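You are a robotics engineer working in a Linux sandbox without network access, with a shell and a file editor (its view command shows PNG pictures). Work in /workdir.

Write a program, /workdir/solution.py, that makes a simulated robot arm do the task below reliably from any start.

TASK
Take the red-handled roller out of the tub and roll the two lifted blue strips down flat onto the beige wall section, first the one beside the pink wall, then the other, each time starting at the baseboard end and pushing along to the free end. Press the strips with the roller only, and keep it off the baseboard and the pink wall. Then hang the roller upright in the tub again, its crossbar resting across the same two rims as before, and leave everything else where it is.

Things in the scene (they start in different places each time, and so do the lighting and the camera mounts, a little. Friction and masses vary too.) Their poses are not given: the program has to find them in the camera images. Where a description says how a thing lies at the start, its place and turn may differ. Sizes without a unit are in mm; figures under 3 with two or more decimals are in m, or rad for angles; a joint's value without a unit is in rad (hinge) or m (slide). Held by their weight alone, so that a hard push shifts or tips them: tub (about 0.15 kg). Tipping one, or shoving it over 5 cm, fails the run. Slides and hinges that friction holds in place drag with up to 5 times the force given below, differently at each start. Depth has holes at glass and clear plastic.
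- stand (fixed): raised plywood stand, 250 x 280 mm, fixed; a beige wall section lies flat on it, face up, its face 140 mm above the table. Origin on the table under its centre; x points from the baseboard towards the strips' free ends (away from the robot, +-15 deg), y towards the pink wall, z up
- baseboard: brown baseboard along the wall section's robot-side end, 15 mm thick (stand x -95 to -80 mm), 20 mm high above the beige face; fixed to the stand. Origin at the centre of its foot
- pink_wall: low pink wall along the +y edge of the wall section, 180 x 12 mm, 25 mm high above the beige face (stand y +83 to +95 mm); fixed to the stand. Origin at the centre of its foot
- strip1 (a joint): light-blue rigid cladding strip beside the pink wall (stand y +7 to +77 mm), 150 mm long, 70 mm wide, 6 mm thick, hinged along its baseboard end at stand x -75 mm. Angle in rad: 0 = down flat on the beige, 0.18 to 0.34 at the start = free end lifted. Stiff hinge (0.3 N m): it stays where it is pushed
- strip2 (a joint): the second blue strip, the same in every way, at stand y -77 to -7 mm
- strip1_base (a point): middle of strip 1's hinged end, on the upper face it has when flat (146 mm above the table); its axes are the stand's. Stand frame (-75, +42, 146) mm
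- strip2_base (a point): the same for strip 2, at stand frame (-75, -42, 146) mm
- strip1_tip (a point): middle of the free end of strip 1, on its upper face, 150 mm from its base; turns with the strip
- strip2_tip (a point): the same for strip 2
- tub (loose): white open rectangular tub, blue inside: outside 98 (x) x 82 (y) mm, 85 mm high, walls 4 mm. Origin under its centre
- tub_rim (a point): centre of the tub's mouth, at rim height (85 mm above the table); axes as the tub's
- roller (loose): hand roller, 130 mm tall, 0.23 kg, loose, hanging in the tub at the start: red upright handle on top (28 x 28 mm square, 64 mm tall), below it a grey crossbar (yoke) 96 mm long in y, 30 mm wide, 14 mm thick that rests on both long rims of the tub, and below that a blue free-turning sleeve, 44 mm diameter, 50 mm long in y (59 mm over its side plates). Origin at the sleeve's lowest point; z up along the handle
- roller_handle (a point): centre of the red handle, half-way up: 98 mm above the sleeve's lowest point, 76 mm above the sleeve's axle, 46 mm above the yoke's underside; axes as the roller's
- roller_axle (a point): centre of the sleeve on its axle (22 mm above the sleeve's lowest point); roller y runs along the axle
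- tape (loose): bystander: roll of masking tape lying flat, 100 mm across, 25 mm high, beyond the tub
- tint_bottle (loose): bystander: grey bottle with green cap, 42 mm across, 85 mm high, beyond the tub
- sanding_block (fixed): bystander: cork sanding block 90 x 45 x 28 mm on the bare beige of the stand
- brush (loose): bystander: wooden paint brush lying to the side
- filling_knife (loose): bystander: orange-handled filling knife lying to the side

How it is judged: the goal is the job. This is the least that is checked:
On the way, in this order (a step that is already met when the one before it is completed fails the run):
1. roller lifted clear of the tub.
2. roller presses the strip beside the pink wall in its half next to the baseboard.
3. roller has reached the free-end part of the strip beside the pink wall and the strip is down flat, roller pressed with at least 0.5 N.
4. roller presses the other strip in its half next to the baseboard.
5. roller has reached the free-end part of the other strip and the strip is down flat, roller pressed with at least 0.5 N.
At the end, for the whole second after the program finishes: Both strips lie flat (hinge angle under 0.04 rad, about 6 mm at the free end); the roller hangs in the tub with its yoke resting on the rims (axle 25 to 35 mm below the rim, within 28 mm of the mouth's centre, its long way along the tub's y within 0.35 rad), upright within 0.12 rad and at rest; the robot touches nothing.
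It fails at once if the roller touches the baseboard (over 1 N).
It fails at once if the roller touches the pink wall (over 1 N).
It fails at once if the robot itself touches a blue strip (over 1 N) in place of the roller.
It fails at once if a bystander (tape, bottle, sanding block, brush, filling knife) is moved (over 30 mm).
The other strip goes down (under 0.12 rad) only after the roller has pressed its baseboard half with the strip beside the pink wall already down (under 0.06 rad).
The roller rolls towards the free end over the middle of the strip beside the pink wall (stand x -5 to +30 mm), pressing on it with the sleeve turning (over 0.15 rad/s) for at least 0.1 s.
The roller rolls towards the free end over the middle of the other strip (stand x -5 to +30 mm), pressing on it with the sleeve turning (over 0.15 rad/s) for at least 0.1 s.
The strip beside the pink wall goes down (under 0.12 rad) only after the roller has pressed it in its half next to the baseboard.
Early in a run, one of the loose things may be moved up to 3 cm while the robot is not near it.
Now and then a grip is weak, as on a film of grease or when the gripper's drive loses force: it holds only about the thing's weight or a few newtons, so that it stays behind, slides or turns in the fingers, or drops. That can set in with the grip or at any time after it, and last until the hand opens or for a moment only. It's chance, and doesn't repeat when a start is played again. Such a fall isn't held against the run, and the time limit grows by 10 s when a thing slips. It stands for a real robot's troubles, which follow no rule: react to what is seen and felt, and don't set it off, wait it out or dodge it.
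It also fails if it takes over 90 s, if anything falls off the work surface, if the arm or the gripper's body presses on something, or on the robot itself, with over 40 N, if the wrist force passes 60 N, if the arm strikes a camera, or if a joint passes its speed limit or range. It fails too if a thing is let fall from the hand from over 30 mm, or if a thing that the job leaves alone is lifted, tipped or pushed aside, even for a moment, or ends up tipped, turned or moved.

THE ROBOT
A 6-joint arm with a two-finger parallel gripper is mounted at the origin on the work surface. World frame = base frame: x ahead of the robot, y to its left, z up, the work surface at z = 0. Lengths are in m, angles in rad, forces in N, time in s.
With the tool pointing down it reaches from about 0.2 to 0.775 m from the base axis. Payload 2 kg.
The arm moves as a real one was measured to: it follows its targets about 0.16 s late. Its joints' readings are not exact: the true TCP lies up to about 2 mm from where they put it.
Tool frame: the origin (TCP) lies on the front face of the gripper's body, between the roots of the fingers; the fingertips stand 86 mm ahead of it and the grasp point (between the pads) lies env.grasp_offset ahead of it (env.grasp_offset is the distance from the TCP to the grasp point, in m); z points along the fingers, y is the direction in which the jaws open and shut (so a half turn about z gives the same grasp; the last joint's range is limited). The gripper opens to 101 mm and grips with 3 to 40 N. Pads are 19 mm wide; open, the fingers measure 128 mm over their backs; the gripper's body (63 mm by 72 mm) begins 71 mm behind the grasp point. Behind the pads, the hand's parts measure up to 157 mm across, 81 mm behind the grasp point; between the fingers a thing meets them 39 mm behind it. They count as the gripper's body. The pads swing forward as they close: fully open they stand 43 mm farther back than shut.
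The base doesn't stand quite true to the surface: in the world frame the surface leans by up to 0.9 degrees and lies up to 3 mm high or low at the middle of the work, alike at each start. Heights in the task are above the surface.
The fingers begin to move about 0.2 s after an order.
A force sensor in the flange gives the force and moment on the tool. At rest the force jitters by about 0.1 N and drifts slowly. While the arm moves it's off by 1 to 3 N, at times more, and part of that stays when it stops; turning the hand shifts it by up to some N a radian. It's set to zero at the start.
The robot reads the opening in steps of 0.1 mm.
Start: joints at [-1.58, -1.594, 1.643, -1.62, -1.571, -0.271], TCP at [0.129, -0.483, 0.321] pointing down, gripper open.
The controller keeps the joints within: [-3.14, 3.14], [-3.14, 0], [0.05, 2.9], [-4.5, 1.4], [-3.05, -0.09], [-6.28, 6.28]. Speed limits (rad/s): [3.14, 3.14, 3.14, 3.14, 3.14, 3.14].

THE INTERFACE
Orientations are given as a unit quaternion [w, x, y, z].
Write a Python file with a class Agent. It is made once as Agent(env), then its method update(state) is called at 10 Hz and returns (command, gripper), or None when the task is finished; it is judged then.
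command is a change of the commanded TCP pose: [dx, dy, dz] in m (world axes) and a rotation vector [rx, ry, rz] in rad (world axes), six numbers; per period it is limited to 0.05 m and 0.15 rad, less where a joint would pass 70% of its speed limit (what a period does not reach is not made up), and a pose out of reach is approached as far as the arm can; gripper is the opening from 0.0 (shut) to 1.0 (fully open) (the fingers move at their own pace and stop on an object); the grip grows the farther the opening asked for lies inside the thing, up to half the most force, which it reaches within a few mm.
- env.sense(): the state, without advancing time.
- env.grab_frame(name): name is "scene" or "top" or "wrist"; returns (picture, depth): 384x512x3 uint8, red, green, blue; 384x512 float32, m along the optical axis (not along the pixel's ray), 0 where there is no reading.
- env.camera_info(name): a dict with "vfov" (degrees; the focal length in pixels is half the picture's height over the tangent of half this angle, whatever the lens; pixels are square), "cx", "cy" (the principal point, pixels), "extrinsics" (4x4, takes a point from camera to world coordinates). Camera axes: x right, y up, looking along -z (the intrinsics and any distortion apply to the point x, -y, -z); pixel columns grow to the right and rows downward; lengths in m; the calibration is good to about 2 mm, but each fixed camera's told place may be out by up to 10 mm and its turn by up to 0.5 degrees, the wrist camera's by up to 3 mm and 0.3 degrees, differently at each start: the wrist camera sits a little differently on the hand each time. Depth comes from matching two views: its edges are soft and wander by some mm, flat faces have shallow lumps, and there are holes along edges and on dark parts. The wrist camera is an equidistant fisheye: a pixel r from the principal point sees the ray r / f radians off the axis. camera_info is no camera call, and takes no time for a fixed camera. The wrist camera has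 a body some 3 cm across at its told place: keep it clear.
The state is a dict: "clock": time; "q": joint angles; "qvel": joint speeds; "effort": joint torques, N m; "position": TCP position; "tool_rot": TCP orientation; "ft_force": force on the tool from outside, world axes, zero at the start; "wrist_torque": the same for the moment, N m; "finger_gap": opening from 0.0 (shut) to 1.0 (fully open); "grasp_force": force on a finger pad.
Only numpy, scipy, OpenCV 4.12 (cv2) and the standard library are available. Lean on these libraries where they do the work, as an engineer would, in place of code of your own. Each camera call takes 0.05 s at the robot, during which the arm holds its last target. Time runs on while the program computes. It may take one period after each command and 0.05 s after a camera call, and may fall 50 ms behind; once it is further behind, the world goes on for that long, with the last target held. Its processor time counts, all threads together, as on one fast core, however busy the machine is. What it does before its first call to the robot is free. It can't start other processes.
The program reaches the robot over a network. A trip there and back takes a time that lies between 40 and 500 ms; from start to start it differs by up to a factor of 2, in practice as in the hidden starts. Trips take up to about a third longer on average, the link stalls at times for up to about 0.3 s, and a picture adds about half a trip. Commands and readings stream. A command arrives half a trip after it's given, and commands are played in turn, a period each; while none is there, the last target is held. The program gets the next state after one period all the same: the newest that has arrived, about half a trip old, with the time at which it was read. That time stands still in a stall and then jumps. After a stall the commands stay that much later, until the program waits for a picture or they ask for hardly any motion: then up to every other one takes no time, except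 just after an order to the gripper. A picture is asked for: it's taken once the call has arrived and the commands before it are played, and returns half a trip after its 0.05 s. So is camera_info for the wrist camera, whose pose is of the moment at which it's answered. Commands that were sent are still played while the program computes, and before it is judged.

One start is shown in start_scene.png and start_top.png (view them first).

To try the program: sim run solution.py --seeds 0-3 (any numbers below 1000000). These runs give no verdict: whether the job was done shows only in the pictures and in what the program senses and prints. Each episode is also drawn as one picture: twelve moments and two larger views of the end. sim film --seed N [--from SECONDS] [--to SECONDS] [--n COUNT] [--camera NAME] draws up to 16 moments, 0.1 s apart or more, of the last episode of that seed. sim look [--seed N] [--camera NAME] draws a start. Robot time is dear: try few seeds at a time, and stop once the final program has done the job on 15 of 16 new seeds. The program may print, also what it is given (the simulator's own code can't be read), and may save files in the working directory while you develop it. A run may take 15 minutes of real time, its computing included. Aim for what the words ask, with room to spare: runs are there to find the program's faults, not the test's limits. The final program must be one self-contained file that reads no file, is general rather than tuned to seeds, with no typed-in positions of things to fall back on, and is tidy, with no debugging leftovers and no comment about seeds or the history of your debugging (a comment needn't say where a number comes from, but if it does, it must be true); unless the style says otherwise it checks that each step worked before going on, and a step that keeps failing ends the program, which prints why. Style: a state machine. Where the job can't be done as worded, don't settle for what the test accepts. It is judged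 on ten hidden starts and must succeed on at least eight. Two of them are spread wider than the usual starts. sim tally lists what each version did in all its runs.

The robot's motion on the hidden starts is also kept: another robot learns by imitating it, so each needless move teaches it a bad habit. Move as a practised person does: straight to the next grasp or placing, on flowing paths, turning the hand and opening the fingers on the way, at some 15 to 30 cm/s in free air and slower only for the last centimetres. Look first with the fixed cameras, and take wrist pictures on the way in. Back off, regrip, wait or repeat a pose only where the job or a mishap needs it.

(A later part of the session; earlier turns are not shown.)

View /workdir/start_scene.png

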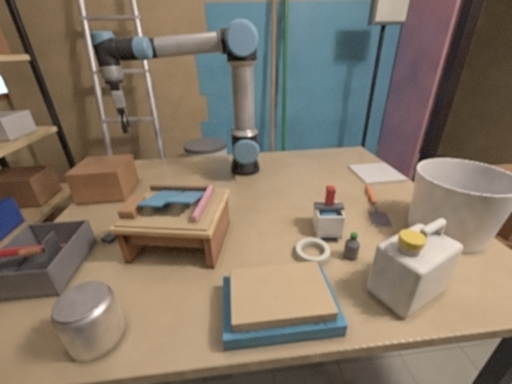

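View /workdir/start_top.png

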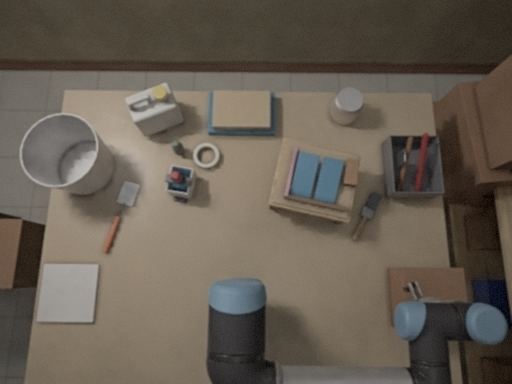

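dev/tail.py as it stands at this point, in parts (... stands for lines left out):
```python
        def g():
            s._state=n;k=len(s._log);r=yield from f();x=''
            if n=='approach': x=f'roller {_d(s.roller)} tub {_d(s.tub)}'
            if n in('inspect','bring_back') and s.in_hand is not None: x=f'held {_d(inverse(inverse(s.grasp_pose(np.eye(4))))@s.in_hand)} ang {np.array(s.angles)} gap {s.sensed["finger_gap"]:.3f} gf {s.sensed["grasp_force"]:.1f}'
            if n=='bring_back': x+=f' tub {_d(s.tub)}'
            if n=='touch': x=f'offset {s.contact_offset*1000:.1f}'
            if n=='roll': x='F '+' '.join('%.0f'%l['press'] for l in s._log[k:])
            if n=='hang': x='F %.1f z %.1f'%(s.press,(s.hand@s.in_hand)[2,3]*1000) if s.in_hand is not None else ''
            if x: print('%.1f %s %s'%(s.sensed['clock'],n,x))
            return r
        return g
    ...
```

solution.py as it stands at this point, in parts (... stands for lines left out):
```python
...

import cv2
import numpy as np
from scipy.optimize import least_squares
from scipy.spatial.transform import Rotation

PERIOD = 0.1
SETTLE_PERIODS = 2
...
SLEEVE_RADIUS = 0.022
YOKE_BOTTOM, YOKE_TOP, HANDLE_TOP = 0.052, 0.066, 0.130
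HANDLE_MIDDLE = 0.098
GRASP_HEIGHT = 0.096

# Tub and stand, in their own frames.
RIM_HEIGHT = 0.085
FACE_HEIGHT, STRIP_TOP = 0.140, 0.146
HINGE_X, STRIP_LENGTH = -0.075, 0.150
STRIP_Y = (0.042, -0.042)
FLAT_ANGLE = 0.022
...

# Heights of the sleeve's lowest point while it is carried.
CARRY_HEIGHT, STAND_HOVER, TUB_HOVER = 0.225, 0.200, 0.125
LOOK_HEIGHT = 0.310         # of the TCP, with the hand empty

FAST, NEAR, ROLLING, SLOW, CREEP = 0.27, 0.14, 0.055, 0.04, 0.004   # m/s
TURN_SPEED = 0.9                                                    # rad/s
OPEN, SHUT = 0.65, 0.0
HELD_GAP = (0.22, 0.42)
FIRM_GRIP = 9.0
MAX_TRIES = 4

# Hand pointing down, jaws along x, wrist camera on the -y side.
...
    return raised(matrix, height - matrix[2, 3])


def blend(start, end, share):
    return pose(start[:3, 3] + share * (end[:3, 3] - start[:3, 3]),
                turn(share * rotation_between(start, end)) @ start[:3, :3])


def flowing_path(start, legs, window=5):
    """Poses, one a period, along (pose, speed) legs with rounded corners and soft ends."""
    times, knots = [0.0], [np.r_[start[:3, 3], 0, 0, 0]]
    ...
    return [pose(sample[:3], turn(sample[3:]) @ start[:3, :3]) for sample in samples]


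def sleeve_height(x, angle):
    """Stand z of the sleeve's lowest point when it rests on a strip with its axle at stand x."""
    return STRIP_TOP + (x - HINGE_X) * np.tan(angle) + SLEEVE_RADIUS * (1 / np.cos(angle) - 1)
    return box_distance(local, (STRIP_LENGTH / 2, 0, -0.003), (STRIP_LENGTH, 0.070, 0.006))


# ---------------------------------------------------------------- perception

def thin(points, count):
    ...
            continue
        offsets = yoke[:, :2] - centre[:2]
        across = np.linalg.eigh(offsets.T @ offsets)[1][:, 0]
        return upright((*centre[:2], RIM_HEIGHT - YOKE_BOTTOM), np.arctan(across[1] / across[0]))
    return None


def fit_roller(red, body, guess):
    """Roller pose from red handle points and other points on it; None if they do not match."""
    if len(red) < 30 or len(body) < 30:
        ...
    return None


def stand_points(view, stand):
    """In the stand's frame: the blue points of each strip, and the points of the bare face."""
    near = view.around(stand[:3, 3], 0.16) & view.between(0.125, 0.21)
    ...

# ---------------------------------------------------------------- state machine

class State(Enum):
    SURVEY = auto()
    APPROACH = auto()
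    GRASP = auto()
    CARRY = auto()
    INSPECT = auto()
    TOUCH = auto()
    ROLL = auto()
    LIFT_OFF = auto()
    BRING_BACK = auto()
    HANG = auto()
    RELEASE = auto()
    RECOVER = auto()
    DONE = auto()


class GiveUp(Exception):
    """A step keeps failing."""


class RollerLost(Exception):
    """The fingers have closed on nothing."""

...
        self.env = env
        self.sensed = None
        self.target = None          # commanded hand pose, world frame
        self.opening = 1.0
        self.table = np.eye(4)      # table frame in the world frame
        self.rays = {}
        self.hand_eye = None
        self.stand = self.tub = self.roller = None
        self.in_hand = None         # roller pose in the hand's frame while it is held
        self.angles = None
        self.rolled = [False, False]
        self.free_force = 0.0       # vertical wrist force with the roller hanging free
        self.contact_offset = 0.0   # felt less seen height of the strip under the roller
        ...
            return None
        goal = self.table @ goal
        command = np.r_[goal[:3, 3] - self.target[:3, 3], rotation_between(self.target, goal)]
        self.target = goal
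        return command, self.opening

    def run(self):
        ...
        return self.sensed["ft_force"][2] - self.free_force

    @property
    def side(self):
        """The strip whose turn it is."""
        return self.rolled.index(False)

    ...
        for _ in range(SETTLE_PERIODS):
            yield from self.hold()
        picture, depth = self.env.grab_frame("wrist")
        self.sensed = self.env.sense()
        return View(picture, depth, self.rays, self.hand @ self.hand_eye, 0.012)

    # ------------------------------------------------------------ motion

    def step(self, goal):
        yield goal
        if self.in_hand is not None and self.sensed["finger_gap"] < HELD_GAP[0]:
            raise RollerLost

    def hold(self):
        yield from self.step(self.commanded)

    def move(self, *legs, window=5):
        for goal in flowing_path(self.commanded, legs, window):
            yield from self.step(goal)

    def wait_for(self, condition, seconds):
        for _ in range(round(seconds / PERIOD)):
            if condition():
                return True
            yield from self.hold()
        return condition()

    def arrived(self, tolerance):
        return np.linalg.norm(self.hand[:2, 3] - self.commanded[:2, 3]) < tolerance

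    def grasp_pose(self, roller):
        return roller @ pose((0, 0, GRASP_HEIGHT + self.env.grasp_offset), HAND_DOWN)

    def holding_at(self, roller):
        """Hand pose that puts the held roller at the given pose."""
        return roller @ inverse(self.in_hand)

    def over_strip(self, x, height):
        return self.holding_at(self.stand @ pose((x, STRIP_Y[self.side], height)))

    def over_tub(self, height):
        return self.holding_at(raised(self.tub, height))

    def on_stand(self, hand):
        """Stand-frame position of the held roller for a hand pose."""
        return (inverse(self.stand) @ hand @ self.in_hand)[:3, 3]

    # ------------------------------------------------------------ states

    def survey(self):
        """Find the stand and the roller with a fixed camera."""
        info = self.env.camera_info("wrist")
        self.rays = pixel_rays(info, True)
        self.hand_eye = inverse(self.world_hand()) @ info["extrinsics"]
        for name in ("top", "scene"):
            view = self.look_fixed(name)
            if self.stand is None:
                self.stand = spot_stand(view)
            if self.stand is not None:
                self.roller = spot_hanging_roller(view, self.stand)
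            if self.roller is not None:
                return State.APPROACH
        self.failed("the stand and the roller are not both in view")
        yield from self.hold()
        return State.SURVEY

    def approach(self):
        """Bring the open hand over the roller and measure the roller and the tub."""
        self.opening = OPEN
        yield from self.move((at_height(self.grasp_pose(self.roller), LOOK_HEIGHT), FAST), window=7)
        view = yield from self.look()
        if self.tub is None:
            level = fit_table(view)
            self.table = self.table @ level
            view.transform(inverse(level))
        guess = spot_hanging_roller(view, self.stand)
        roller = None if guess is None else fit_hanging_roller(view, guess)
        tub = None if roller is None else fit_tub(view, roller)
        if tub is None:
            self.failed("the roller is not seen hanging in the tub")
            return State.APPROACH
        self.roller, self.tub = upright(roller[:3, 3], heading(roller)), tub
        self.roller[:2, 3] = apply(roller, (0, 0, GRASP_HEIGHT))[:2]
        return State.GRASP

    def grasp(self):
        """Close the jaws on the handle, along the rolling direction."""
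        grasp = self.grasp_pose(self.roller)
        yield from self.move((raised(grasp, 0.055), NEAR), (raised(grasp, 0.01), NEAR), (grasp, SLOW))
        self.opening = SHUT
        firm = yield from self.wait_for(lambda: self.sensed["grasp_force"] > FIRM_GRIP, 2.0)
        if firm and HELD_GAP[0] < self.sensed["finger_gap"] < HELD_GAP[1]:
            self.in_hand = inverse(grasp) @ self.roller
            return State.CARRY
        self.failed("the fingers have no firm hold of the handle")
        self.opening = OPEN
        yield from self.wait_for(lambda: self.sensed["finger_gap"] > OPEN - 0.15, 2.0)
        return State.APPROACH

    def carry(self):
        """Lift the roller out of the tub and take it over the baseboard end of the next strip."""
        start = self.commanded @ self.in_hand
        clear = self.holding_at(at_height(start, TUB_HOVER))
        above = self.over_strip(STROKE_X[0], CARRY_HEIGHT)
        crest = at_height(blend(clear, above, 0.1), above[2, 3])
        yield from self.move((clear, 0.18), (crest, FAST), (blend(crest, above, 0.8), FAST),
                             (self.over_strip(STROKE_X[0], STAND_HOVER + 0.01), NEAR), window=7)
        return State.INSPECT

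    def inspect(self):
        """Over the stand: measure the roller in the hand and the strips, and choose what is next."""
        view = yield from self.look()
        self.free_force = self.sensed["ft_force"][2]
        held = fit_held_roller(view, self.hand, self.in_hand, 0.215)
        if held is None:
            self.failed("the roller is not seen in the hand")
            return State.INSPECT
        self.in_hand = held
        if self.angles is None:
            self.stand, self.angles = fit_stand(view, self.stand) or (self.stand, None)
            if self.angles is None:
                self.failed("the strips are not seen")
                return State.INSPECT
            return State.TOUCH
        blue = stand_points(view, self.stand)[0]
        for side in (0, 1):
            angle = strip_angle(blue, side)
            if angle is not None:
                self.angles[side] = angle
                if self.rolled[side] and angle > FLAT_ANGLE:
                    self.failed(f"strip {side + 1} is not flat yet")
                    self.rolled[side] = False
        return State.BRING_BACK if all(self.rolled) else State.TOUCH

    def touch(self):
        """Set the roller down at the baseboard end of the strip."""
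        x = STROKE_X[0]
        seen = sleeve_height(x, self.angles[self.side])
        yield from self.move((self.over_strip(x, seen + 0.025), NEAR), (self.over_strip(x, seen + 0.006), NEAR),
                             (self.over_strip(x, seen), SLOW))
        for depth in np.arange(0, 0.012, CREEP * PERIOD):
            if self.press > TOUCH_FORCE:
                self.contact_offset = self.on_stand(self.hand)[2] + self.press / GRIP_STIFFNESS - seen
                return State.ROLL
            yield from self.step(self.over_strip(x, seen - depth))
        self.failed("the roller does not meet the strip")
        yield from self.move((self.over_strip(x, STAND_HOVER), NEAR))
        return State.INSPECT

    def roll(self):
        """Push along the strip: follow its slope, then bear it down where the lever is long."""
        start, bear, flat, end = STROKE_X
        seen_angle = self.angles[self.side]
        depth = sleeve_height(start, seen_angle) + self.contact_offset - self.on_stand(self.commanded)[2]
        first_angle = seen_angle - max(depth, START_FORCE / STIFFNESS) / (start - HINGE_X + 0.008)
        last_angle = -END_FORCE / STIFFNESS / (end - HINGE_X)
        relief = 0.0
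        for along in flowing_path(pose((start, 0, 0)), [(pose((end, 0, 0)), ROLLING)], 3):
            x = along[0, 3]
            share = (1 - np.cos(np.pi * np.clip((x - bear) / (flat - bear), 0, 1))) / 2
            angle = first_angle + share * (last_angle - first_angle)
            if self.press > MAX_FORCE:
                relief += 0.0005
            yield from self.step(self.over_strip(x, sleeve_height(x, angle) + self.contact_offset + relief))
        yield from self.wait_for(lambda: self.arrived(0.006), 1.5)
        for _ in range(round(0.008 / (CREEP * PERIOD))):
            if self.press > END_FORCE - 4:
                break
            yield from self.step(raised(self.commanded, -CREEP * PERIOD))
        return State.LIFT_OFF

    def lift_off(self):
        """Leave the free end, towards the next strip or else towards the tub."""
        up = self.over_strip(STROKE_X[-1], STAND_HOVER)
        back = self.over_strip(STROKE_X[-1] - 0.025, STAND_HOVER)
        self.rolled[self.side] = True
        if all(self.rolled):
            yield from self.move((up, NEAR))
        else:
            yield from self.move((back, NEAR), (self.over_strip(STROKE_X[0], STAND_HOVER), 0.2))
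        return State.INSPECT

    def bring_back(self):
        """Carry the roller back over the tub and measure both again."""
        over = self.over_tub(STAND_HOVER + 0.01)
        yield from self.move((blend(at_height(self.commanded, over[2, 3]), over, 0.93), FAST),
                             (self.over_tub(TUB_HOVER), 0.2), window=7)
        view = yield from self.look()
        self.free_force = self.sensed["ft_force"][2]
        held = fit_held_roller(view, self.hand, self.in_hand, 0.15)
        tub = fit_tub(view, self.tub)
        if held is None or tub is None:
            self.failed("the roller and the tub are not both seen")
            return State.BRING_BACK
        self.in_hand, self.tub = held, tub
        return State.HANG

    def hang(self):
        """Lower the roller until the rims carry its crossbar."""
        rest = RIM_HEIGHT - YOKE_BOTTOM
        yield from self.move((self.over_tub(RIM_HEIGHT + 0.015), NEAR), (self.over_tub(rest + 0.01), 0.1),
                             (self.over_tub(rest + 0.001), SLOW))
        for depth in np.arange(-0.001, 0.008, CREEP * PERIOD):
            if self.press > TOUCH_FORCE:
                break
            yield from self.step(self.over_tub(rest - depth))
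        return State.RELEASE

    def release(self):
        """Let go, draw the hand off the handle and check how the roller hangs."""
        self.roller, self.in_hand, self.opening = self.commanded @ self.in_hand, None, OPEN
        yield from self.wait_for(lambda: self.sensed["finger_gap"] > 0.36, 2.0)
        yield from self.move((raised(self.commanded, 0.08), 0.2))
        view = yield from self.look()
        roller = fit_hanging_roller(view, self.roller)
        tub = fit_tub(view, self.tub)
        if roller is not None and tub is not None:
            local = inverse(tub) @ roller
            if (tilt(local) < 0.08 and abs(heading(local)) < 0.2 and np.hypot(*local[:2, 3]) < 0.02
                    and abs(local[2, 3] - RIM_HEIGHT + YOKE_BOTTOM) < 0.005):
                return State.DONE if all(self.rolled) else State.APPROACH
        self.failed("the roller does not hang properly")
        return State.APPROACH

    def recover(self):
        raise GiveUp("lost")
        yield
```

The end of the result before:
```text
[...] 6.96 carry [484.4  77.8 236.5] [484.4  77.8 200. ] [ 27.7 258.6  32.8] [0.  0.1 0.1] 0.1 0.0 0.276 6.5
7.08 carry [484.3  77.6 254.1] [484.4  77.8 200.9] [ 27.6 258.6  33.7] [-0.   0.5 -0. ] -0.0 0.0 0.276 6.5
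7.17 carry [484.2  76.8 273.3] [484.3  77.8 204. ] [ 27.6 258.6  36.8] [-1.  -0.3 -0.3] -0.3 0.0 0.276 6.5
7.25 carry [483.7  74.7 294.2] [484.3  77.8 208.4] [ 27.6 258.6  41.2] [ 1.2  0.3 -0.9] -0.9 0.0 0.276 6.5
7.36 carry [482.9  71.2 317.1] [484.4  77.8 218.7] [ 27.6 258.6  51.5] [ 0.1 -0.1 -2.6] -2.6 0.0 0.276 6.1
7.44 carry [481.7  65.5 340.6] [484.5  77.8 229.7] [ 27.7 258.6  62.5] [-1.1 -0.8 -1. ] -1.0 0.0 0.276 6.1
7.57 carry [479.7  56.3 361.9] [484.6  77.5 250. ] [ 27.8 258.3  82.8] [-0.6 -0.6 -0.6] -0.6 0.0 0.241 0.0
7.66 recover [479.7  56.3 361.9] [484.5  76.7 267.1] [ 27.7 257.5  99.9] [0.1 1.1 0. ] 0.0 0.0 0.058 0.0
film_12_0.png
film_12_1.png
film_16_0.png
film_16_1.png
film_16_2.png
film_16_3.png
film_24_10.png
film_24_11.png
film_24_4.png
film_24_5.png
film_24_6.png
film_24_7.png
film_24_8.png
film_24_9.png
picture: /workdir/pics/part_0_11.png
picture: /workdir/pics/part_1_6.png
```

View /workdir/pics/part_0_11.png

View /workdir/pics/film_24_10.png

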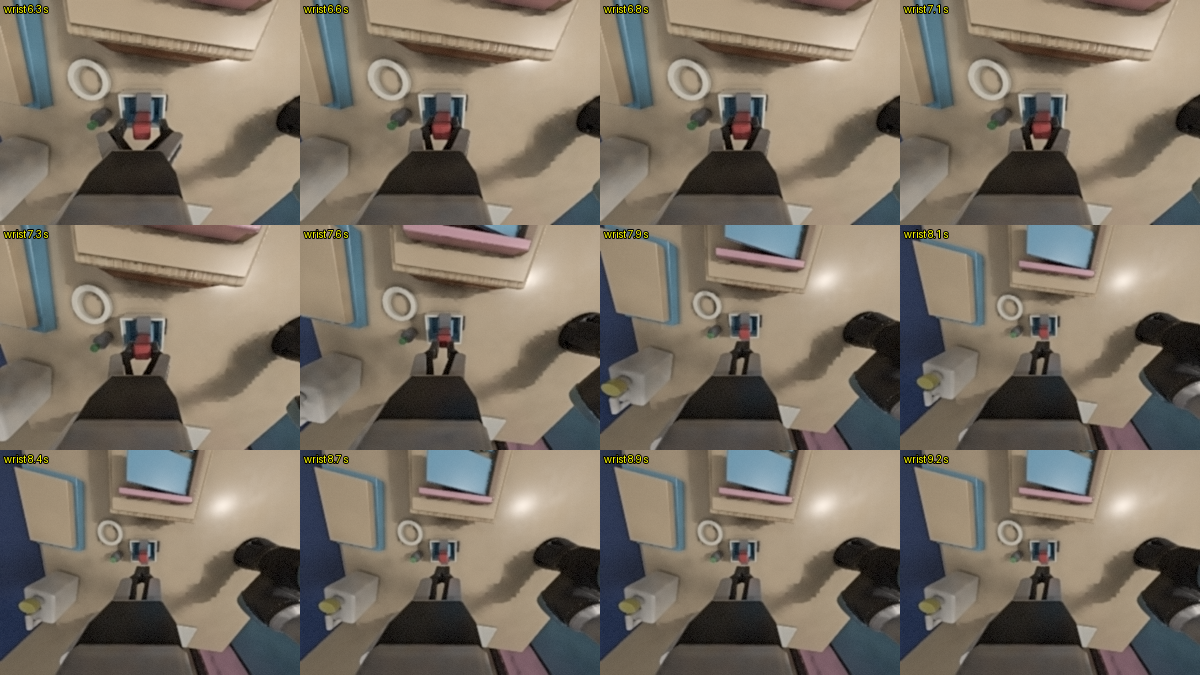

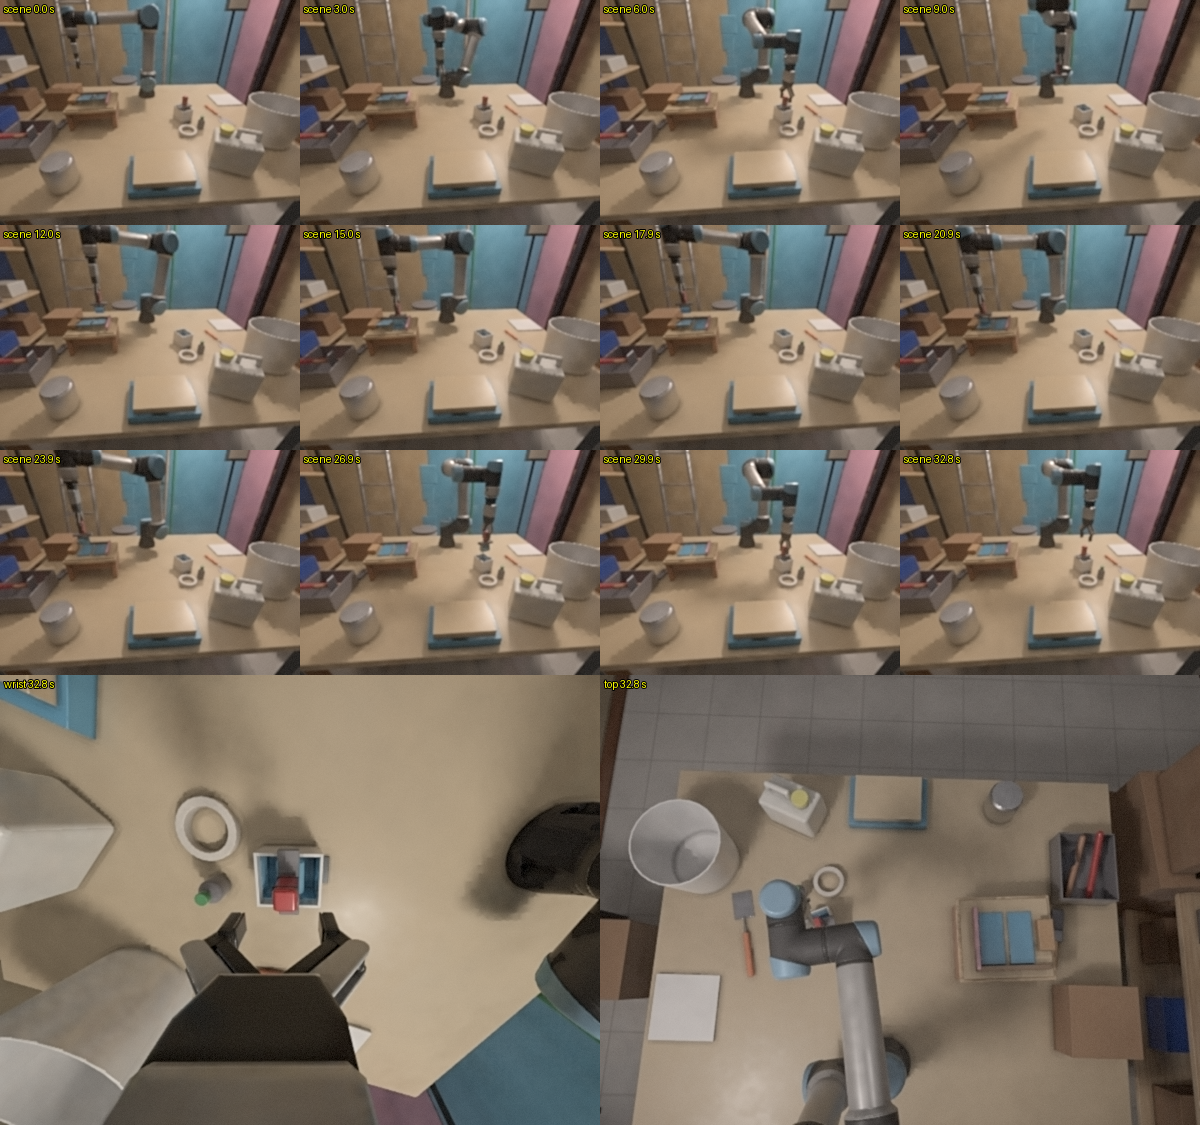

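```bash
cd /workdir; python3 - <<'E'
s=open('solution.py').read()
def rep(a,b):
    global s
    assert s.count(a)==1,a
    s=s.replace(a,b)
def cut(a,b,new):
    global s
    i=s.index(a);j=s.index(b,i) if b else len(s)
    s=s[:i]+new+s[j:]
rep("GRASP_HEIGHT = 0.096\n","GRASP_HEIGHT = 0.096\n")
rep("RIM_HEIGHT = 0.085\n","RIM_HEIGHT = 0.085\nHANG_HEIGHT = RIM_HEIGHT - YOKE_BOTTOM\n")
rep("LOOK_HEIGHT = 0.310         # of the TCP, with the hand empty\n","# Heights of the TCP.\nLOOK_HEIGHT, SEARCH_HEIGHT = 0.310, 0.380\n")
rep("0.04, 0.004   # m/s","0.04, 0.003   # m/s")
rep("OPEN, SHUT = 0.65, 0.0\nHELD_GAP = (0.22, 0.42)\nFIRM_GRIP = 9.0\n","OPEN, NARROW, SHUT = 0.65, 0.52, 0.0\nHANDLE_GAP = 0.277          # finger gap with the pads flat on the handle\nFIRM_GRIP = 11.0            # N on a pad\n")
rep("upright((*centre[:2], RIM_HEIGHT - YOKE_BOTTOM)","upright((*centre[:2], HANG_HEIGHT)")
cut("def flowing_path","def sleeve_height",'''def aligning(source, goal):
    """The smallest rotation that takes one direction to another."""
    return Rotation.align_vectors([goal], [source])[0].as_matrix()


def hand_yaw(hand):
    """How far a hand, once it points down, is turned from HAND_DOWN."""
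    return heading(aligning(hand[:3, 2], (0, 0, -1)) @ hand[:3, :3] @ HAND_DOWN.T)


def hand_down(position, yaw):
    return upright(position, yaw) @ pose(rotation=HAND_DOWN)


def flowing_path(start, legs, window):
    """Poses, one a period, along (pose, speed) legs with rounded corners and soft ends."""
    poses, times = [start], [0.0]
    for goal, speed in legs:
        times.append(times[-1] + max(np.linalg.norm(goal[:3, 3] - poses[-1][:3, 3]) / speed,
                                     np.linalg.norm(rotation_between(poses[-1], goal)) / TURN_SPEED, 1e-3))
        poses.append(goal)
    poses = np.array(poses)
    clock = np.clip(np.arange(2 - window, np.ceil(times[-1] / PERIOD) + window) * PERIOD, 0, times[-1])
    positions = make_interp_spline(times, poses[:, :3, 3], k=1)(clock)
    rotations = Slerp(times, Rotation.from_matrix(poses[:, :3, :3]))(clock)
    weights = np.hanning(window + 2)[1:-1]
    return [pose(np.average(positions[i:i + window], axis=0, weights=weights),
                 rotations[i:i + window].mean(weights).as_matrix())
            for i in range(len(clock) - window + 1)]


''')
rep("from scipy.optimize","from scipy.interpolate import make_interp_spline\nfrom scipy.optimize")
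rep("import Rotation\n","import Rotation, Slerp\n")
rep("# ---------------------------------------------------------------- perception",'''def hand_distance(points):
    """To boxes around the half-open fingers, the gripper's body and the wrist camera."""
    folded = np.column_stack([points[:, 0], np.abs(points[:, 1]), points[:, 2]])
    return np.minimum.reduce([box_distance(folded, (0, 0.028, 0.06), (0.02, 0.028, 0.048)),
                              box_distance(folded, (0, 0, -0.03), (0.064, 0.125, 0.14)),
                              box_distance(folded, (0.04, 0, -0.19), (0.15, 0.1, 0.24))])


# ---------------------------------------------------------------- perception''')
cut("def fit_roller","def stand_points",'''def fit_pose(distances, guess):
    """Refine a roller pose so that `distances(inverse pose)` vanish; also the share that do."""
    pivot = pose((0, 0, HANDLE_MIDDLE))

    def placed(values):
        return guess @ pivot @ pose(values[:3], turn(values[3:])) @ inverse(pivot)

    def residuals(values):
        return distances(inverse(placed(values)))

    values = robust_fit(residuals, np.zeros(6), [0.01] * 3 + [0.2] * 3)
    return placed(values), np.mean(np.abs(residuals(values)) < 0.003)


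def fit_roller(red, body, guess):
    """Roller pose from red handle points and other points on it; None if they do not match."""
    if len(red) < 30 or len(body) < 30:
        return None
    red, body = thin(red, 250), thin(body, 350)
    roller, share = fit_pose(
        lambda local: np.r_[handle_distance(apply(local, red)), roller_distance(apply(local, body))], guess)
    return roller if share > 0.7 else None


def fit_hanging_roller(view, guess):
    near = view.around(guess[:3, 3], 0.062) & view.between(RIM_HEIGHT + 0.008, 0.18)
    return fit_roller(view.points[near & view.red], view.points[near & ~view.red], guess)


def fit_held_roller(view, hand, guess, stand):
    """Roller pose in the hand's frame, from the points that are neither fingers, tub nor stand."""
    near = view.around(hand[:3, 3], 0.16) & view.between(RIM_HEIGHT + 0.008, 1.0)
    points, red = view.points[near], view.red[near]
    free = (points[:, 2] > 0.203) | (np.abs(apply(inverse(stand), points)[:, :2]).max(axis=1) > 0.148)
    local = apply(inverse(hand), points)
    free &= roller_distance(apply(inverse(guess), local)) < 0.05
    return fit_roller(local[free & red], local[free & ~red & (local[:, 2] > 0.09)], guess)


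def squared_to_jaws(held):
    """An in-hand roller pose with two faces of its handle made parallel to the pads."""
    axis = max((held[:3, 0], held[:3, 1]), key=lambda direction: abs(direction[1]))
    pivot = pose(apply(held, (0, 0, HANDLE_MIDDLE)))
    return pivot @ pose(rotation=aligning(axis, (0, np.sign(axis[1]), 0))) @ inverse(pivot) @ held


def handle_like(view, near, fewest):
    """Red clusters of about the handle's size, nearest to a place first."""
    red = view.points[view.red & view.between(0.004, 0.25) & view.around((0, 0), 0.82)]
    groups = [group for group in clusters(red)
              if len(group) >= fewest and np.linalg.norm(np.ptp(group, axis=0)) < 0.115]
    return sorted(groups, key=lambda group: np.linalg.norm(group[:, :2].mean(axis=0) - near[:2]))


def locate_roller(view, near):
    """Pose of a roller that lies anyhow: fit the handle, then find the end with the crossbar."""
    for group in handle_like(view, near, 100)[:2]:
        red, centre = thin(group, 200), group.mean(axis=0)
        others = view.points[~view.red & view.around(centre, 0.125) & view.between(0.006, centre[2] + 0.1)]
        long_axis = np.linalg.svd(red - centre, full_matrices=False)[2][0]
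        handles = [fit_pose(lambda local: handle_distance(apply(local, red)),
                            pose(centre - (0, 0, 0.01), aligning((0, 0, 1), axis) @ turn([0, 0, spin]))
                            @ pose((0, 0, -HANDLE_MIDDLE)))
                   for axis in (long_axis, (0, 0, 1)) for spin in (0, np.pi / 4)]
        middle = max(handles, key=lambda fit: fit[1])[0] @ pose((0, 0, HANDLE_MIDDLE))
        options = [middle @ pose(rotation=turn([flip, 0, 0]) @ turn([0, 0, spin])) @ pose((0, 0, -HANDLE_MIDDLE))
                   for flip in (0, np.pi) for spin in (0, np.pi / 2)]
        roller = max(options, key=lambda option: np.sum(np.abs(roller_distance(apply(inverse(option), others))) < 0.003))
        for gate in (0.008, 0.004):
            if roller is not None:
                roller = fit_roller(red, others[roller_distance(apply(inverse(roller), others)) < gate], roller)
        if roller is not None:
            return roller
    return None


def fit_tub(view, guess):
    """Tub pose from its walls and rim; None if they do not match."""
    walls = view.points[view.around(guess[:3, 3], 0.12) & view.between(0.068, RIM_HEIGHT + 0.005)]

    def residuals(values, points):
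        return tub_distance(apply(inverse(upright((*values[:2], 0), values[2])), points))

    for shift in ((0, 0), (0.02, 0), (-0.02, 0), (0, 0.02), (0, -0.02)):
        values = [*(guess[:2, 3] + shift), heading(guess)]
        for radius in (0.085, 0.07):
            points = thin(walls[np.linalg.norm(walls[:, :2] - values[:2], axis=1) < radius], 500)
            if len(points) < 60:
                return None
            values = robust_fit(lambda trial: residuals(trial, points), values, [0.01, 0.01, 0.2])
        if np.mean(np.abs(residuals(values, points)) < 0.003) > 0.8:
            return upright((*values[:2], 0), values[2])
    return None


def hangs_in(tub, roller):
    local = inverse(tub) @ roller
    return (tilt(local) < 0.08 and abs(np.sin(heading(local))) < 0.2
            and np.hypot(*local[:2, 3]) < 0.022 and abs(local[2, 3] - HANG_HEIGHT) < 0.005)


''')
cut("class State(Enum)","class GiveUp",'''class State(Enum):
    SURVEY = auto()
    APPROACH = auto()
    GRASP = auto()
    CARRY = auto()
    INSPECT = auto()
    TOUCH = auto()
    ROLL = auto()
    LIFT_OFF = auto()
    BRING_BACK = auto()
    HANG = auto()
    RELEASE = auto()
    DONE = auto()
    # After a mishap:
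    REGRIP = auto()
    RECOVER = auto()
    SEARCH = auto()
    PICK_UP = auto()


''')
rep("        self.opening = 1.0\n","        self.last_step = np.zeros(3)\n        self.opening = 1.0\n")
rep("        self.target = goal\n","        self.target, self.last_step = goal, self.table[:3, :3].T @ command[:3]\n")
rep("        self.angles = None\n","        self.obstacles = None       # points around a fallen roller\n        self.angles = None\n")
rep('''    @property
    def side(self):''','''    @property
    def grip_weak(self):
        return self.sensed["grasp_force"] < FIRM_GRIP

    @property
    def side(self):''')
cut("        self.sensed = self.env.sense()","    # ------------------------------------------------------------ states",'''        self.sensed = self.env.sense()
        self.free_force = self.sensed["ft_force"][2]
        self.check_held()
        if not self.arrived(0.005):     # the arm could not follow: plan on from where it is
            self.target = self.world_hand()
        return View(picture, depth, self.rays, self.hand @ self.hand_eye, 0.012)

    def measure_held(self, view):
        held = fit_held_roller(view, self.hand, self.in_hand, self.stand)
        if held is not None:
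            flat_on_pads = self.sensed["finger_gap"] < HANDLE_GAP + 0.006
            self.in_hand = squared_to_jaws(held) if flat_on_pads else held
        return held is not None

    def check_held(self):
        if self.in_hand is not None and self.sensed["finger_gap"] < HANDLE_GAP - 0.06:
            raise RollerLost

    def well_seated(self):
        """Whether the roller sits in the hand firmly and about as it was grasped."""
        shift = self.grasp_pose(np.eye(4)) @ self.in_hand
        return (not self.grip_weak and tilt(shift) < 0.15
                and np.linalg.norm(apply(shift, (0, 0, GRASP_HEIGHT)) - (0, 0, GRASP_HEIGHT)) < 0.012)

    def arrived(self, tolerance):
        return np.linalg.norm(self.hand[:3, 3] - self.commanded[:3, 3]) < tolerance

    # ------------------------------------------------------------ motion

    def step(self, goal):
        yield goal
        self.check_held()

    def hold(self):
        yield from self.step(self.commanded)

    def path(self, *legs, window=5):
        return flowing_path(self.commanded, legs, window)

    def move(self, *legs, window=5):
        for goal in self.path(*legs, window=window):
            yield from self.step(goal)

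    def brake(self):
        for share in (0.6, 0.4):
            yield from self.step(pose(share * self.last_step) @ self.commanded)

    def wait_for(self, condition, seconds):
        for _ in range(round(seconds / PERIOD)):
            if condition():
                return True
            yield from self.hold()
        return condition()

    def close_on(self, grasp, *legs):
        """Run in along the legs, closing as they end; whether the handle is firmly held."""
        path = self.path(*legs, (grasp, SLOW))
        for index, goal in enumerate(path):
            if index >= len(path) - 2:
                self.opening = SHUT
            yield from self.step(goal)
        firm = yield from self.wait_for(lambda: not self.grip_weak, 1.8)
        if firm and -0.05 < self.sensed["finger_gap"] - HANDLE_GAP < 0.12:
            self.in_hand = inverse(grasp) @ self.roller
            return True
        self.failed("the fingers have no firm hold of the handle")
        yield from self.let_go(NARROW)
        return False

    def let_go(self, opening):
        self.in_hand, self.opening = None, opening
        yield from self.wait_for(lambda: self.sensed["finger_gap"] > HANDLE_GAP + 0.08, 2.0)

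    # ------------------------------------------------------------ poses

    def grasp_pose(self, roller):
        return roller @ pose((0, 0, GRASP_HEIGHT + self.env.grasp_offset), HAND_DOWN)

    def slanted_grasps(self, roller):
        """Grasps of a lying handle, each slanted so that the hand can also hang the roller up."""
        jaws = min((roller[:3, 0], roller[:3, 1]), key=lambda axis: abs(axis[2]))
        upwards = np.cross(jaws, roller[:3, 2])
        upwards *= np.sign(upwards[2])
        for slant in (0.85, 1.05, 1.25):
            back = np.cos(slant) * roller[:3, 2] + np.sin(slant) * upwards
            position = apply(roller, (0, 0, GRASP_HEIGHT - 0.008)) + (self.env.grasp_offset + 0.005) * back
            for y_axis in (jaws, -jaws):
                yield slant, pose(position, np.column_stack([np.cross(y_axis, -back), y_axis, -back]))

    def holding_at(self, roller):
        """Hand pose that puts the held roller at the given pose."""
        return roller @ inverse(self.in_hand)

    def over_strip(self, x, height):
        return self.holding_at(self.stand @ pose((x, STRIP_Y[self.side], height)))

    def over_tub(self, height):
        """Of the two ways round to hang the roller, the one that suits the hand."""
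        def awkwardness(hand):
            if hand[2, 2] < -0.9:
                return abs(hand_yaw(hand))
            wrist = apply(hand, (0, 0, -0.15))[:2]
            return abs(np.linalg.norm(wrist) - 0.48) - min(np.linalg.norm(wrist - self.stand[:2, 3]), 0.28)

        return min((self.holding_at(self.tub @ upright((0, 0, height), yaw)) for yaw in (0, np.pi)),
                   key=awkwardness)

    def on_stand(self, hand):
        """Stand-frame position of the held roller for a hand pose."""
        return (inverse(self.stand) @ hand @ self.in_hand)[:3, 3]

    def from_tub(self, position):
        return np.linalg.norm(position[:2] - self.tub[:2, 3])

''')
cut("    def approach(self)",None,'''    def approach(self):
        """Bring the open hand over the roller and measure the roller and the tub."""
        self.opening = OPEN
        yield from self.move((at_height(self.grasp_pose(self.roller), LOOK_HEIGHT), FAST), window=7)
        view = yield from self.look()
        if self.tub is None:
            level = fit_table(view)
            self.table = self.table @ level
            view.transform(inverse(level))
        guess = spot_hanging_roller(view, self.stand)
        roller = None if guess is None else fit_hanging_roller(view, guess)
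        tub = None if roller is None else fit_tub(view, roller)
        if tub is None or tilt(roller) > 0.1:
            self.failed("the roller is not seen hanging in the tub")
            return State.SURVEY if self.tub is None else State.SEARCH
        self.roller, self.tub = stood_upright(roller), tub
        return State.GRASP

    def grasp(self):
        """Close the jaws on the handle, along the rolling direction."""
        grasp = self.grasp_pose(self.roller)
        lead = np.clip(self.commanded[2, 3] - grasp[2, 3], 0.008, 0.055)
        held = yield from self.close_on(grasp, (backed_off(grasp, lead), NEAR), (backed_off(grasp, 0.008), NEAR))
        return State.CARRY if held else State.APPROACH

    def carry(self):
        """Lift the roller out of the tub and take it over the baseboard end of the next strip."""
        start = self.commanded
        clear = raised(start, max(TUB_HOVER - self.roller[2, 3], 0.04))
        if all(self.rolled):
            yield from self.move((clear, NEAR))
            return State.BRING_BACK
        above = self.over_strip(STROKE_X[0], CARRY_HEIGHT)
        crest = at_height(blend(clear, above, 0.1), max(above[2, 3], clear[2, 3]))
        for goal in self.path((clear, 0.18), (crest, FAST), (blend(crest, above, 0.8), FAST),
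                              (self.over_strip(STROKE_X[0], STAND_HOVER + 0.01), NEAR), window=7):
            yield from self.step(goal)
            if self.grip_weak and self.from_tub(goal[:3, 3]) < 0.04:
                self.failed("the grip is weak")
                yield from self.brake()
                return State.HANG if goal[2, 3] < clear[2, 3] else State.BRING_BACK
        return State.INSPECT

    def inspect(self):
        """Over the stand: measure the roller in the hand and the strips, and choose what is next."""
        view = yield from self.look()
        if not self.measure_held(view):
            self.failed("the roller is not seen in the hand")
            return State.INSPECT
        if self.angles is None:
            self.stand, self.angles = fit_stand(view, self.stand) or (self.stand, None)
            if self.angles is None:
                self.failed("the strips are not seen")
                return State.INSPECT
        else:
            self.check_strips(stand_points(view, self.stand)[0])
        if all(self.rolled):
            return State.BRING_BACK
        if not self.well_seated():
            self.failed("the roller has slipped in the hand")
            return State.BRING_BACK
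        return State.TOUCH

    def check_strips(self, blue):
        for side in (0, 1):
            angle = strip_angle(blue, side)
            if angle is not None:
                self.angles[side] = angle
            if self.rolled[side] and self.angles[side] > FLAT_ANGLE:
                self.failed(f"strip {side + 1} is not seen to be flat")
                self.rolled[side] = False

    def touch(self):
        """Set the roller down at the baseboard end of the strip."""
        x = STROKE_X[0]
        seen = sleeve_height(x, self.angles[self.side])
        yield from self.move((self.over_strip(x, STAND_HOVER - 0.005), NEAR),
                             (self.over_strip(x, seen + 0.006), NEAR), (self.over_strip(x, seen - 0.0004), SLOW))
        for depth in np.arange(0.0004, 0.012, CREEP * PERIOD):
            offset = self.on_stand(self.hand)[2] - seen
            if self.press > (TOUCH_FORCE if offset < 0.003 else END_FORCE):
                self.contact_offset = offset + self.press / GRIP_STIFFNESS
                return State.ROLL
            yield from self.step(self.over_strip(x, seen - depth))
        self.failed("the roller does not meet the strip")
        return State.LIFT_OFF

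    def roll(self):
        """Push along the strip: follow its slope, then bear it down where the lever is long."""
        start, bear, flat, end = STROKE_X
        seen_angle = self.angles[self.side]
        depth = sleeve_height(start, seen_angle) + self.contact_offset - self.on_stand(self.commanded)[2]
        first_angle = seen_angle - max(depth, START_FORCE / STIFFNESS) / (start - HINGE_X + 0.008)
        last_angle = -END_FORCE / STIFFNESS / (end - HINGE_X)
        relief = 0.0
        for along in flowing_path(pose((start, 0, 0)), [(pose((end, 0, 0)), ROLLING)], 3):
            x = along[0, 3]
            share = (1 - np.cos(np.pi * np.clip((x - bear) / (flat - bear), 0, 1))) / 2
            angle = first_angle + share * (last_angle - first_angle)
            if self.press > MAX_FORCE:
                relief += 0.0005
            yield from self.step(self.over_strip(x, sleeve_height(x, angle) + self.contact_offset + relief))
            if self.grip_weak and x > start + 0.02:     # far enough from the baseboard to ease the grip
                return State.REGRIP
        yield from self.wait_for(lambda: self.on_stand(self.hand)[0] > end - 0.008, 1.5)
        for _ in range(round(0.008 / (CREEP * PERIOD))):
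            if self.press > END_FORCE - 4:
                self.rolled[self.side] = True
                break
            yield from self.step(raised(self.commanded, -CREEP * PERIOD))
        else:
            self.failed("the roller does not bear on the free end")
        pushed_into_hand = self.on_stand(self.hand)[2] < STRIP_TOP - 0.004
        return State.REGRIP if self.grip_weak or pushed_into_hand else State.LIFT_OFF

    def lift_off(self):
        """Leave the strip, towards the next baseboard end if there is one to go to."""
        x, y, _ = self.on_stand(self.commanded)
        if all(self.rolled):
            yield from self.move((self.holding_at(self.stand @ pose((x, y, STAND_HOVER))), NEAR))
        else:
            back = self.holding_at(self.stand @ pose((max(x - 0.025, STROKE_X[0]), y, STAND_HOVER)))
            yield from self.move((back, NEAR), (self.over_strip(STROKE_X[0], STAND_HOVER), 0.2))
        return State.INSPECT

    def bring_back(self):
        """Carry the roller back over the tub."""
        start, hover = self.commanded, self.over_tub(TUB_HOVER)
        legs = [(hover, 0.2)]
        if self.from_tub((start @ self.in_hand)[:3, 3]) > 0.06:
            height = self.over_tub(STAND_HOVER + 0.015)[2, 3]
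            legs = [(at_height(blend(start, hover, share), height), FAST) for share in (0.1, 0.93)] + legs
        yield from self.move(*legs, window=7)
        return State.HANG

    def hang(self):
        """Measure the held roller and the tub, then lower the crossbar onto the rims."""
        view = yield from self.look()
        tub = fit_tub(view, self.tub)
        if tub is None or not self.measure_held(view):
            self.failed("the roller and the tub are not both seen")
            return State.BRING_BACK
        self.tub = tub
        roller = self.hand @ self.in_hand
        if not hangs_in(tub, roller):
            lined_up = self.over_tub(np.clip(roller[2, 3], HANG_HEIGHT + 0.008, RIM_HEIGHT + 0.015))
            yield from self.move((lined_up, NEAR), (self.over_tub(HANG_HEIGHT + 0.008), 0.12),
                                 (self.over_tub(HANG_HEIGHT), SLOW))
            if not (yield from self.wait_for(lambda: self.arrived(0.004), 1.5)) or self.press > MAX_FORCE:
                self.failed("the roller does not go down into the tub")
                return State.BRING_BACK
            roller = self.commanded @ self.in_hand
        self.roller = stood_upright(roller)
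        return State.RELEASE

    def release(self):
        """Let go; unless the roller is to be taken again at once, draw off and check how it hangs."""
        slanted = self.commanded[2, 2] > -0.9
        yield from self.let_go(OPEN)
        if not all(self.rolled) and not slanted:
            return State.GRASP
        yield from self.move((backed_off(self.commanded, 0.08), 0.2))
        if not all(self.rolled):
            return State.APPROACH
        view = yield from self.look()
        roller, tub = fit_hanging_roller(view, self.roller), fit_tub(view, self.tub)
        if roller is not None and tub is not None and hangs_in(tub, roller):
            return State.DONE
        self.failed("the roller does not hang properly")
        return State.APPROACH

    # ------------------------------------------------------------ states after a mishap

    def regrip(self):
        """While the strip carries the roller, ease the fingers and grip it afresh."""
        self.failed("the grip gives way on the strip")
        yield from self.step(raised(self.commanded, 0.002))
        self.opening = HANDLE_GAP + 0.05
        yield from self.wait_for(lambda: self.sensed["grasp_force"] < 1.0, 1.2)
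        self.opening = SHUT
        firm = yield from self.wait_for(lambda: not self.grip_weak, 1.8)
        return State.LIFT_OFF if firm else State.REGRIP

    def recover(self):
        """The roller has left the hand: open, and look for it where it was let go."""
        position = (self.hand @ self.in_hand)[:3, 3]
        self.in_hand, self.opening = None, OPEN
        yield from self.brake()
        if self.from_tub(position) < 0.03 and self.commanded[2, 2] < -0.9:
            self.roller = raised(self.tub, HANG_HEIGHT)
            return State.APPROACH
        self.roller = pose(position)
        return State.SEARCH

    def search(self):
        """Find the roller wherever it lies."""
        near = self.roller[:3, 3]
        above = hand_down((*near[:2], SEARCH_HEIGHT), 0.0)
        rise = at_height(self.commanded, max(self.commanded[2, 3], SEARCH_HEIGHT - 0.03))
        yield from self.move((rise, 0.2), (above, FAST), window=7)
        view = yield from self.look()
        roller = locate_roller(view, near)
        if roller is None:
            self.failed("the roller is not found")
            for name in ("top", "scene"):
                groups = handle_like(self.look_fixed(name), near, 8)
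                if groups:
                    self.roller = pose(groups[0].mean(axis=0))
                    break
            return State.SEARCH
        if roller[1, 1] < 0:
            roller = roller @ upright((0, 0, 0), np.pi)
        self.roller = roller
        if tilt(roller) < 0.6:
            return State.GRASP
        points = view.points[view.around(roller[:3, 3], 0.45) & view.between(-0.01, 0.25)]
        self.obstacles = thin(points[roller_distance(apply(inverse(roller), points)) > 0.006], 20000)
        return State.PICK_UP

    def pick_up(self):
        """Take a fallen roller by its handle and turn it upright over the tub."""
        free = [(slant + 0.1 * abs(hand_yaw(grasp)), grasp) for slant, grasp in self.slanted_grasps(self.roller)
                if grasp[2, 2] < -0.6 and np.sum(hand_distance(apply(inverse(grasp), self.obstacles)) < 0) < 8]
        if not free:
            raise GiveUp("the roller lies where the hand cannot reach it")
        grasp = min(free, key=lambda option: option[0])[1]
        entry = backed_off(grasp, 0.07)
        self.opening = NARROW
        held = yield from self.close_on(grasp, (at_height(entry, max(entry[2, 3], LOOK_HEIGHT)), FAST),
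                                        (entry, 0.2), (backed_off(grasp, 0.008), NEAR))
        if not held:
            yield from self.move((entry, NEAR))
            return State.SEARCH
        over = self.over_tub(STAND_HOVER + 0.015)
        high = at_height(grasp, SEARCH_HEIGHT)
        halfway = hand_down((*(high[:2, 3] + over[:2, 3]) / 2, SEARCH_HEIGHT + 0.02),
                            (hand_yaw(grasp) + hand_yaw(over)) / 2)
        yield from self.move((raised(grasp, 0.03), 0.08), (high, 0.2), (halfway, 0.2), (over, 0.2),
                             (self.over_tub(TUB_HOVER), NEAR), window=7)
        return State.HANG
''')
rep('''def blend(''','''def backed_off(hand, distance):
    return hand @ pose((0, 0, -distance))


def stood_upright(roller):
    """The upright roller pose that has its handle in the same place."""
    return upright(apply(roller, (0, 0, GRASP_HEIGHT)) - (0, 0, GRASP_HEIGHT), heading(roller))


def blend(''')
open('solution.py','w').write(s)
t=open('dev/tail.py').read()
t=t.replace("('inspect','bring_back')","('inspect','hang')").replace("n=='bring_back'","n=='hang'").replace("if n=='hang': x='F","if n=='hang': x+=' F").replace("            if x: print","            if n=='search': x=f'roller {_d(s.roller)} tilt {tilt(s.roller):.2f}'\n            if n in('pick_up','regrip'): x=f'q {s.sensed[\"q\"]} gap {s.sensed[\"finger_gap\"]:.3f}'\n            if x: print")
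open('dev/tail.py','w').write(t)
E
cat > dev/t2.py <<'E'
import sys,pickle,time,glob;sys.path.insert(0,'.')
from solution import *
np.set_printoptions(precision=3,suppress=True,linewidth=200)
def d(T): return None if T is None else np.r_[T[:3,3]*1000,Rotation.from_matrix(T[:3,:3]).as_rotvec()].round(3)
def views(f):
    log,pics=pickle.load(open(f,'rb'))
    for p in pics[1:]:
        if p['n']!='wrist':continue
        st=p['st'];hand=inverse(p['table'])@pose(st['position'],Rotation.from_quat(st['tool_rot'],scalar_first=True).as_matrix())
        yield p,hand,View(p['im'],p['dep'],pics[1]['rays'],hand@p['he'],.012)
if __name__=='__main__':
  rng=np.random.default_rng(0)
  for f in sorted(glob.glob('dev/r_*.pkl')):
    for p,hand,v in views(f):
        if p['state']=='bring_back':
            t0=fit_tub(v,p['tub']);e=[]
            for k in range(12):
                a=rng.uniform(0,7);t=fit_tub(v,p['tub']@upright((.033*np.cos(a),.033*np.sin(a),0),rng.uniform(-.15,.15)));e.append(np.nan if t is None else np.linalg.norm(t[:2,3]-t0[:2,3])*1000)
            h0=fit_held_roller(v,hand,p['in_hand'],p['stand']);h=fit_held_roller(v,hand,pose((0,0,-.03),turn([0,0,0]))@p['in_hand']@pose((0,0,.1))@pose(rotation=turn([.3,0,0]))@pose((0,0,-.1)),p['stand'])
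            print(f,d(inverse(p['tub'])@t0),'max',np.max(e).round(1),d(inverse(h0)@h) if h is not None else None)
        if p['state']=='release':
            t=time.time();r=locate_roller(v,p['tub'][:3,3]);print('   loc',None if r is None else d(inverse(p['tub'])@r),round(time.time()-t,2))
E
OMP_NUM_THREADS=1 python3 dev/t2.py
```

```text
dev/r_0c39.pkl [-0.929  0.728  0.     0.     0.     0.056] max 3.6 [ 3.546 -1.071 13.656 -0.013 -0.026 -0.008]
   loc [-0.446 -1.386 33.045 -0.006  0.016  0.013] 0.07
dev/r_3d75.pkl [-0.682  0.1    0.     0.     0.     0.002] max 3.4 [ 3.832 -0.944 13.672 -0.011 -0.014 -0.019]
   loc [ 0.183 -1.323 32.581 -0.006 -0.011  0.02 ] 0.09
dev/r_4968.pkl [-0.181  0.244  0.     0.     0.     0.011] max 3.7 [ 3.377 -1.251 13.679 -0.014 -0.028 -0.02 ]
   loc [ 0.695 -2.649 31.871 -0.017 -0.025  0.006] 0.13
dev/r_4e3d.pkl [-0.176 -0.389  0.     0.     0.    -0.018] max 3.5 [ 4.126 -1.009 13.74  -0.009 -0.013 -0.06 ]
   loc [-0.039 -0.808 33.015 -0.006  0.008 -0.008] 0.13
dev/r_5e9b.pkl [-0.37   0.339  0.     0.     0.     0.007] max 2.7 [ 5.033 -1.175 13.916 -0.014 -0.092  0.035]
   loc [ 0.327 -1.399 32.195  0.01   0.011  3.133] 0.17
dev/r_73cf.pkl [-0.331  0.024  0.     0.     0.    -0.   ] max 3.5 [ 2.926 -1.008 13.658 -0.01  -0.005 -0.048]
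   loc [ 0.118 -0.69  32.697 -0.002  0.017 -0.029] 0.1
dev/r_9112.pkl [0.042 0.051 0.    0.    0.    0.006] max 3.7 [ 3.217 -1.099 13.593 -0.012 -0.015 -0.035]
   loc [ 0.032 -1.1   32.885 -0.004 -0.021 -0.017] 0.11
dev/r_af13.pkl [-0.01   0.155  0.     0.     0.    -0.001] max 3.6 [ 3.604 -1.014 13.63  -0.009 -0.002 -0.062]
   loc [ 0.22   0.152 33.765  0.005  0.009  0.03 ] 0.11
dev/r_b509.pkl [ 3.318 -0.18   0.     0.     0.     0.   ] max 3.5 [ 2.588 -1.908 13.262 -0.02   0.009 -0.052]
   loc [-0.011  0.281 33.396  0.001 -0.017  0.017] 0.14
dev/r_d3e5.pkl [-1.083 -0.85   0.     0.     0.     0.005] max 2.3 [ 3.413 -1.111 13.638 -0.011 -0.013 -0.051]
   loc [-0.316 -1.128 33.28  -0.005  0.015 -0.002] 0.15
```

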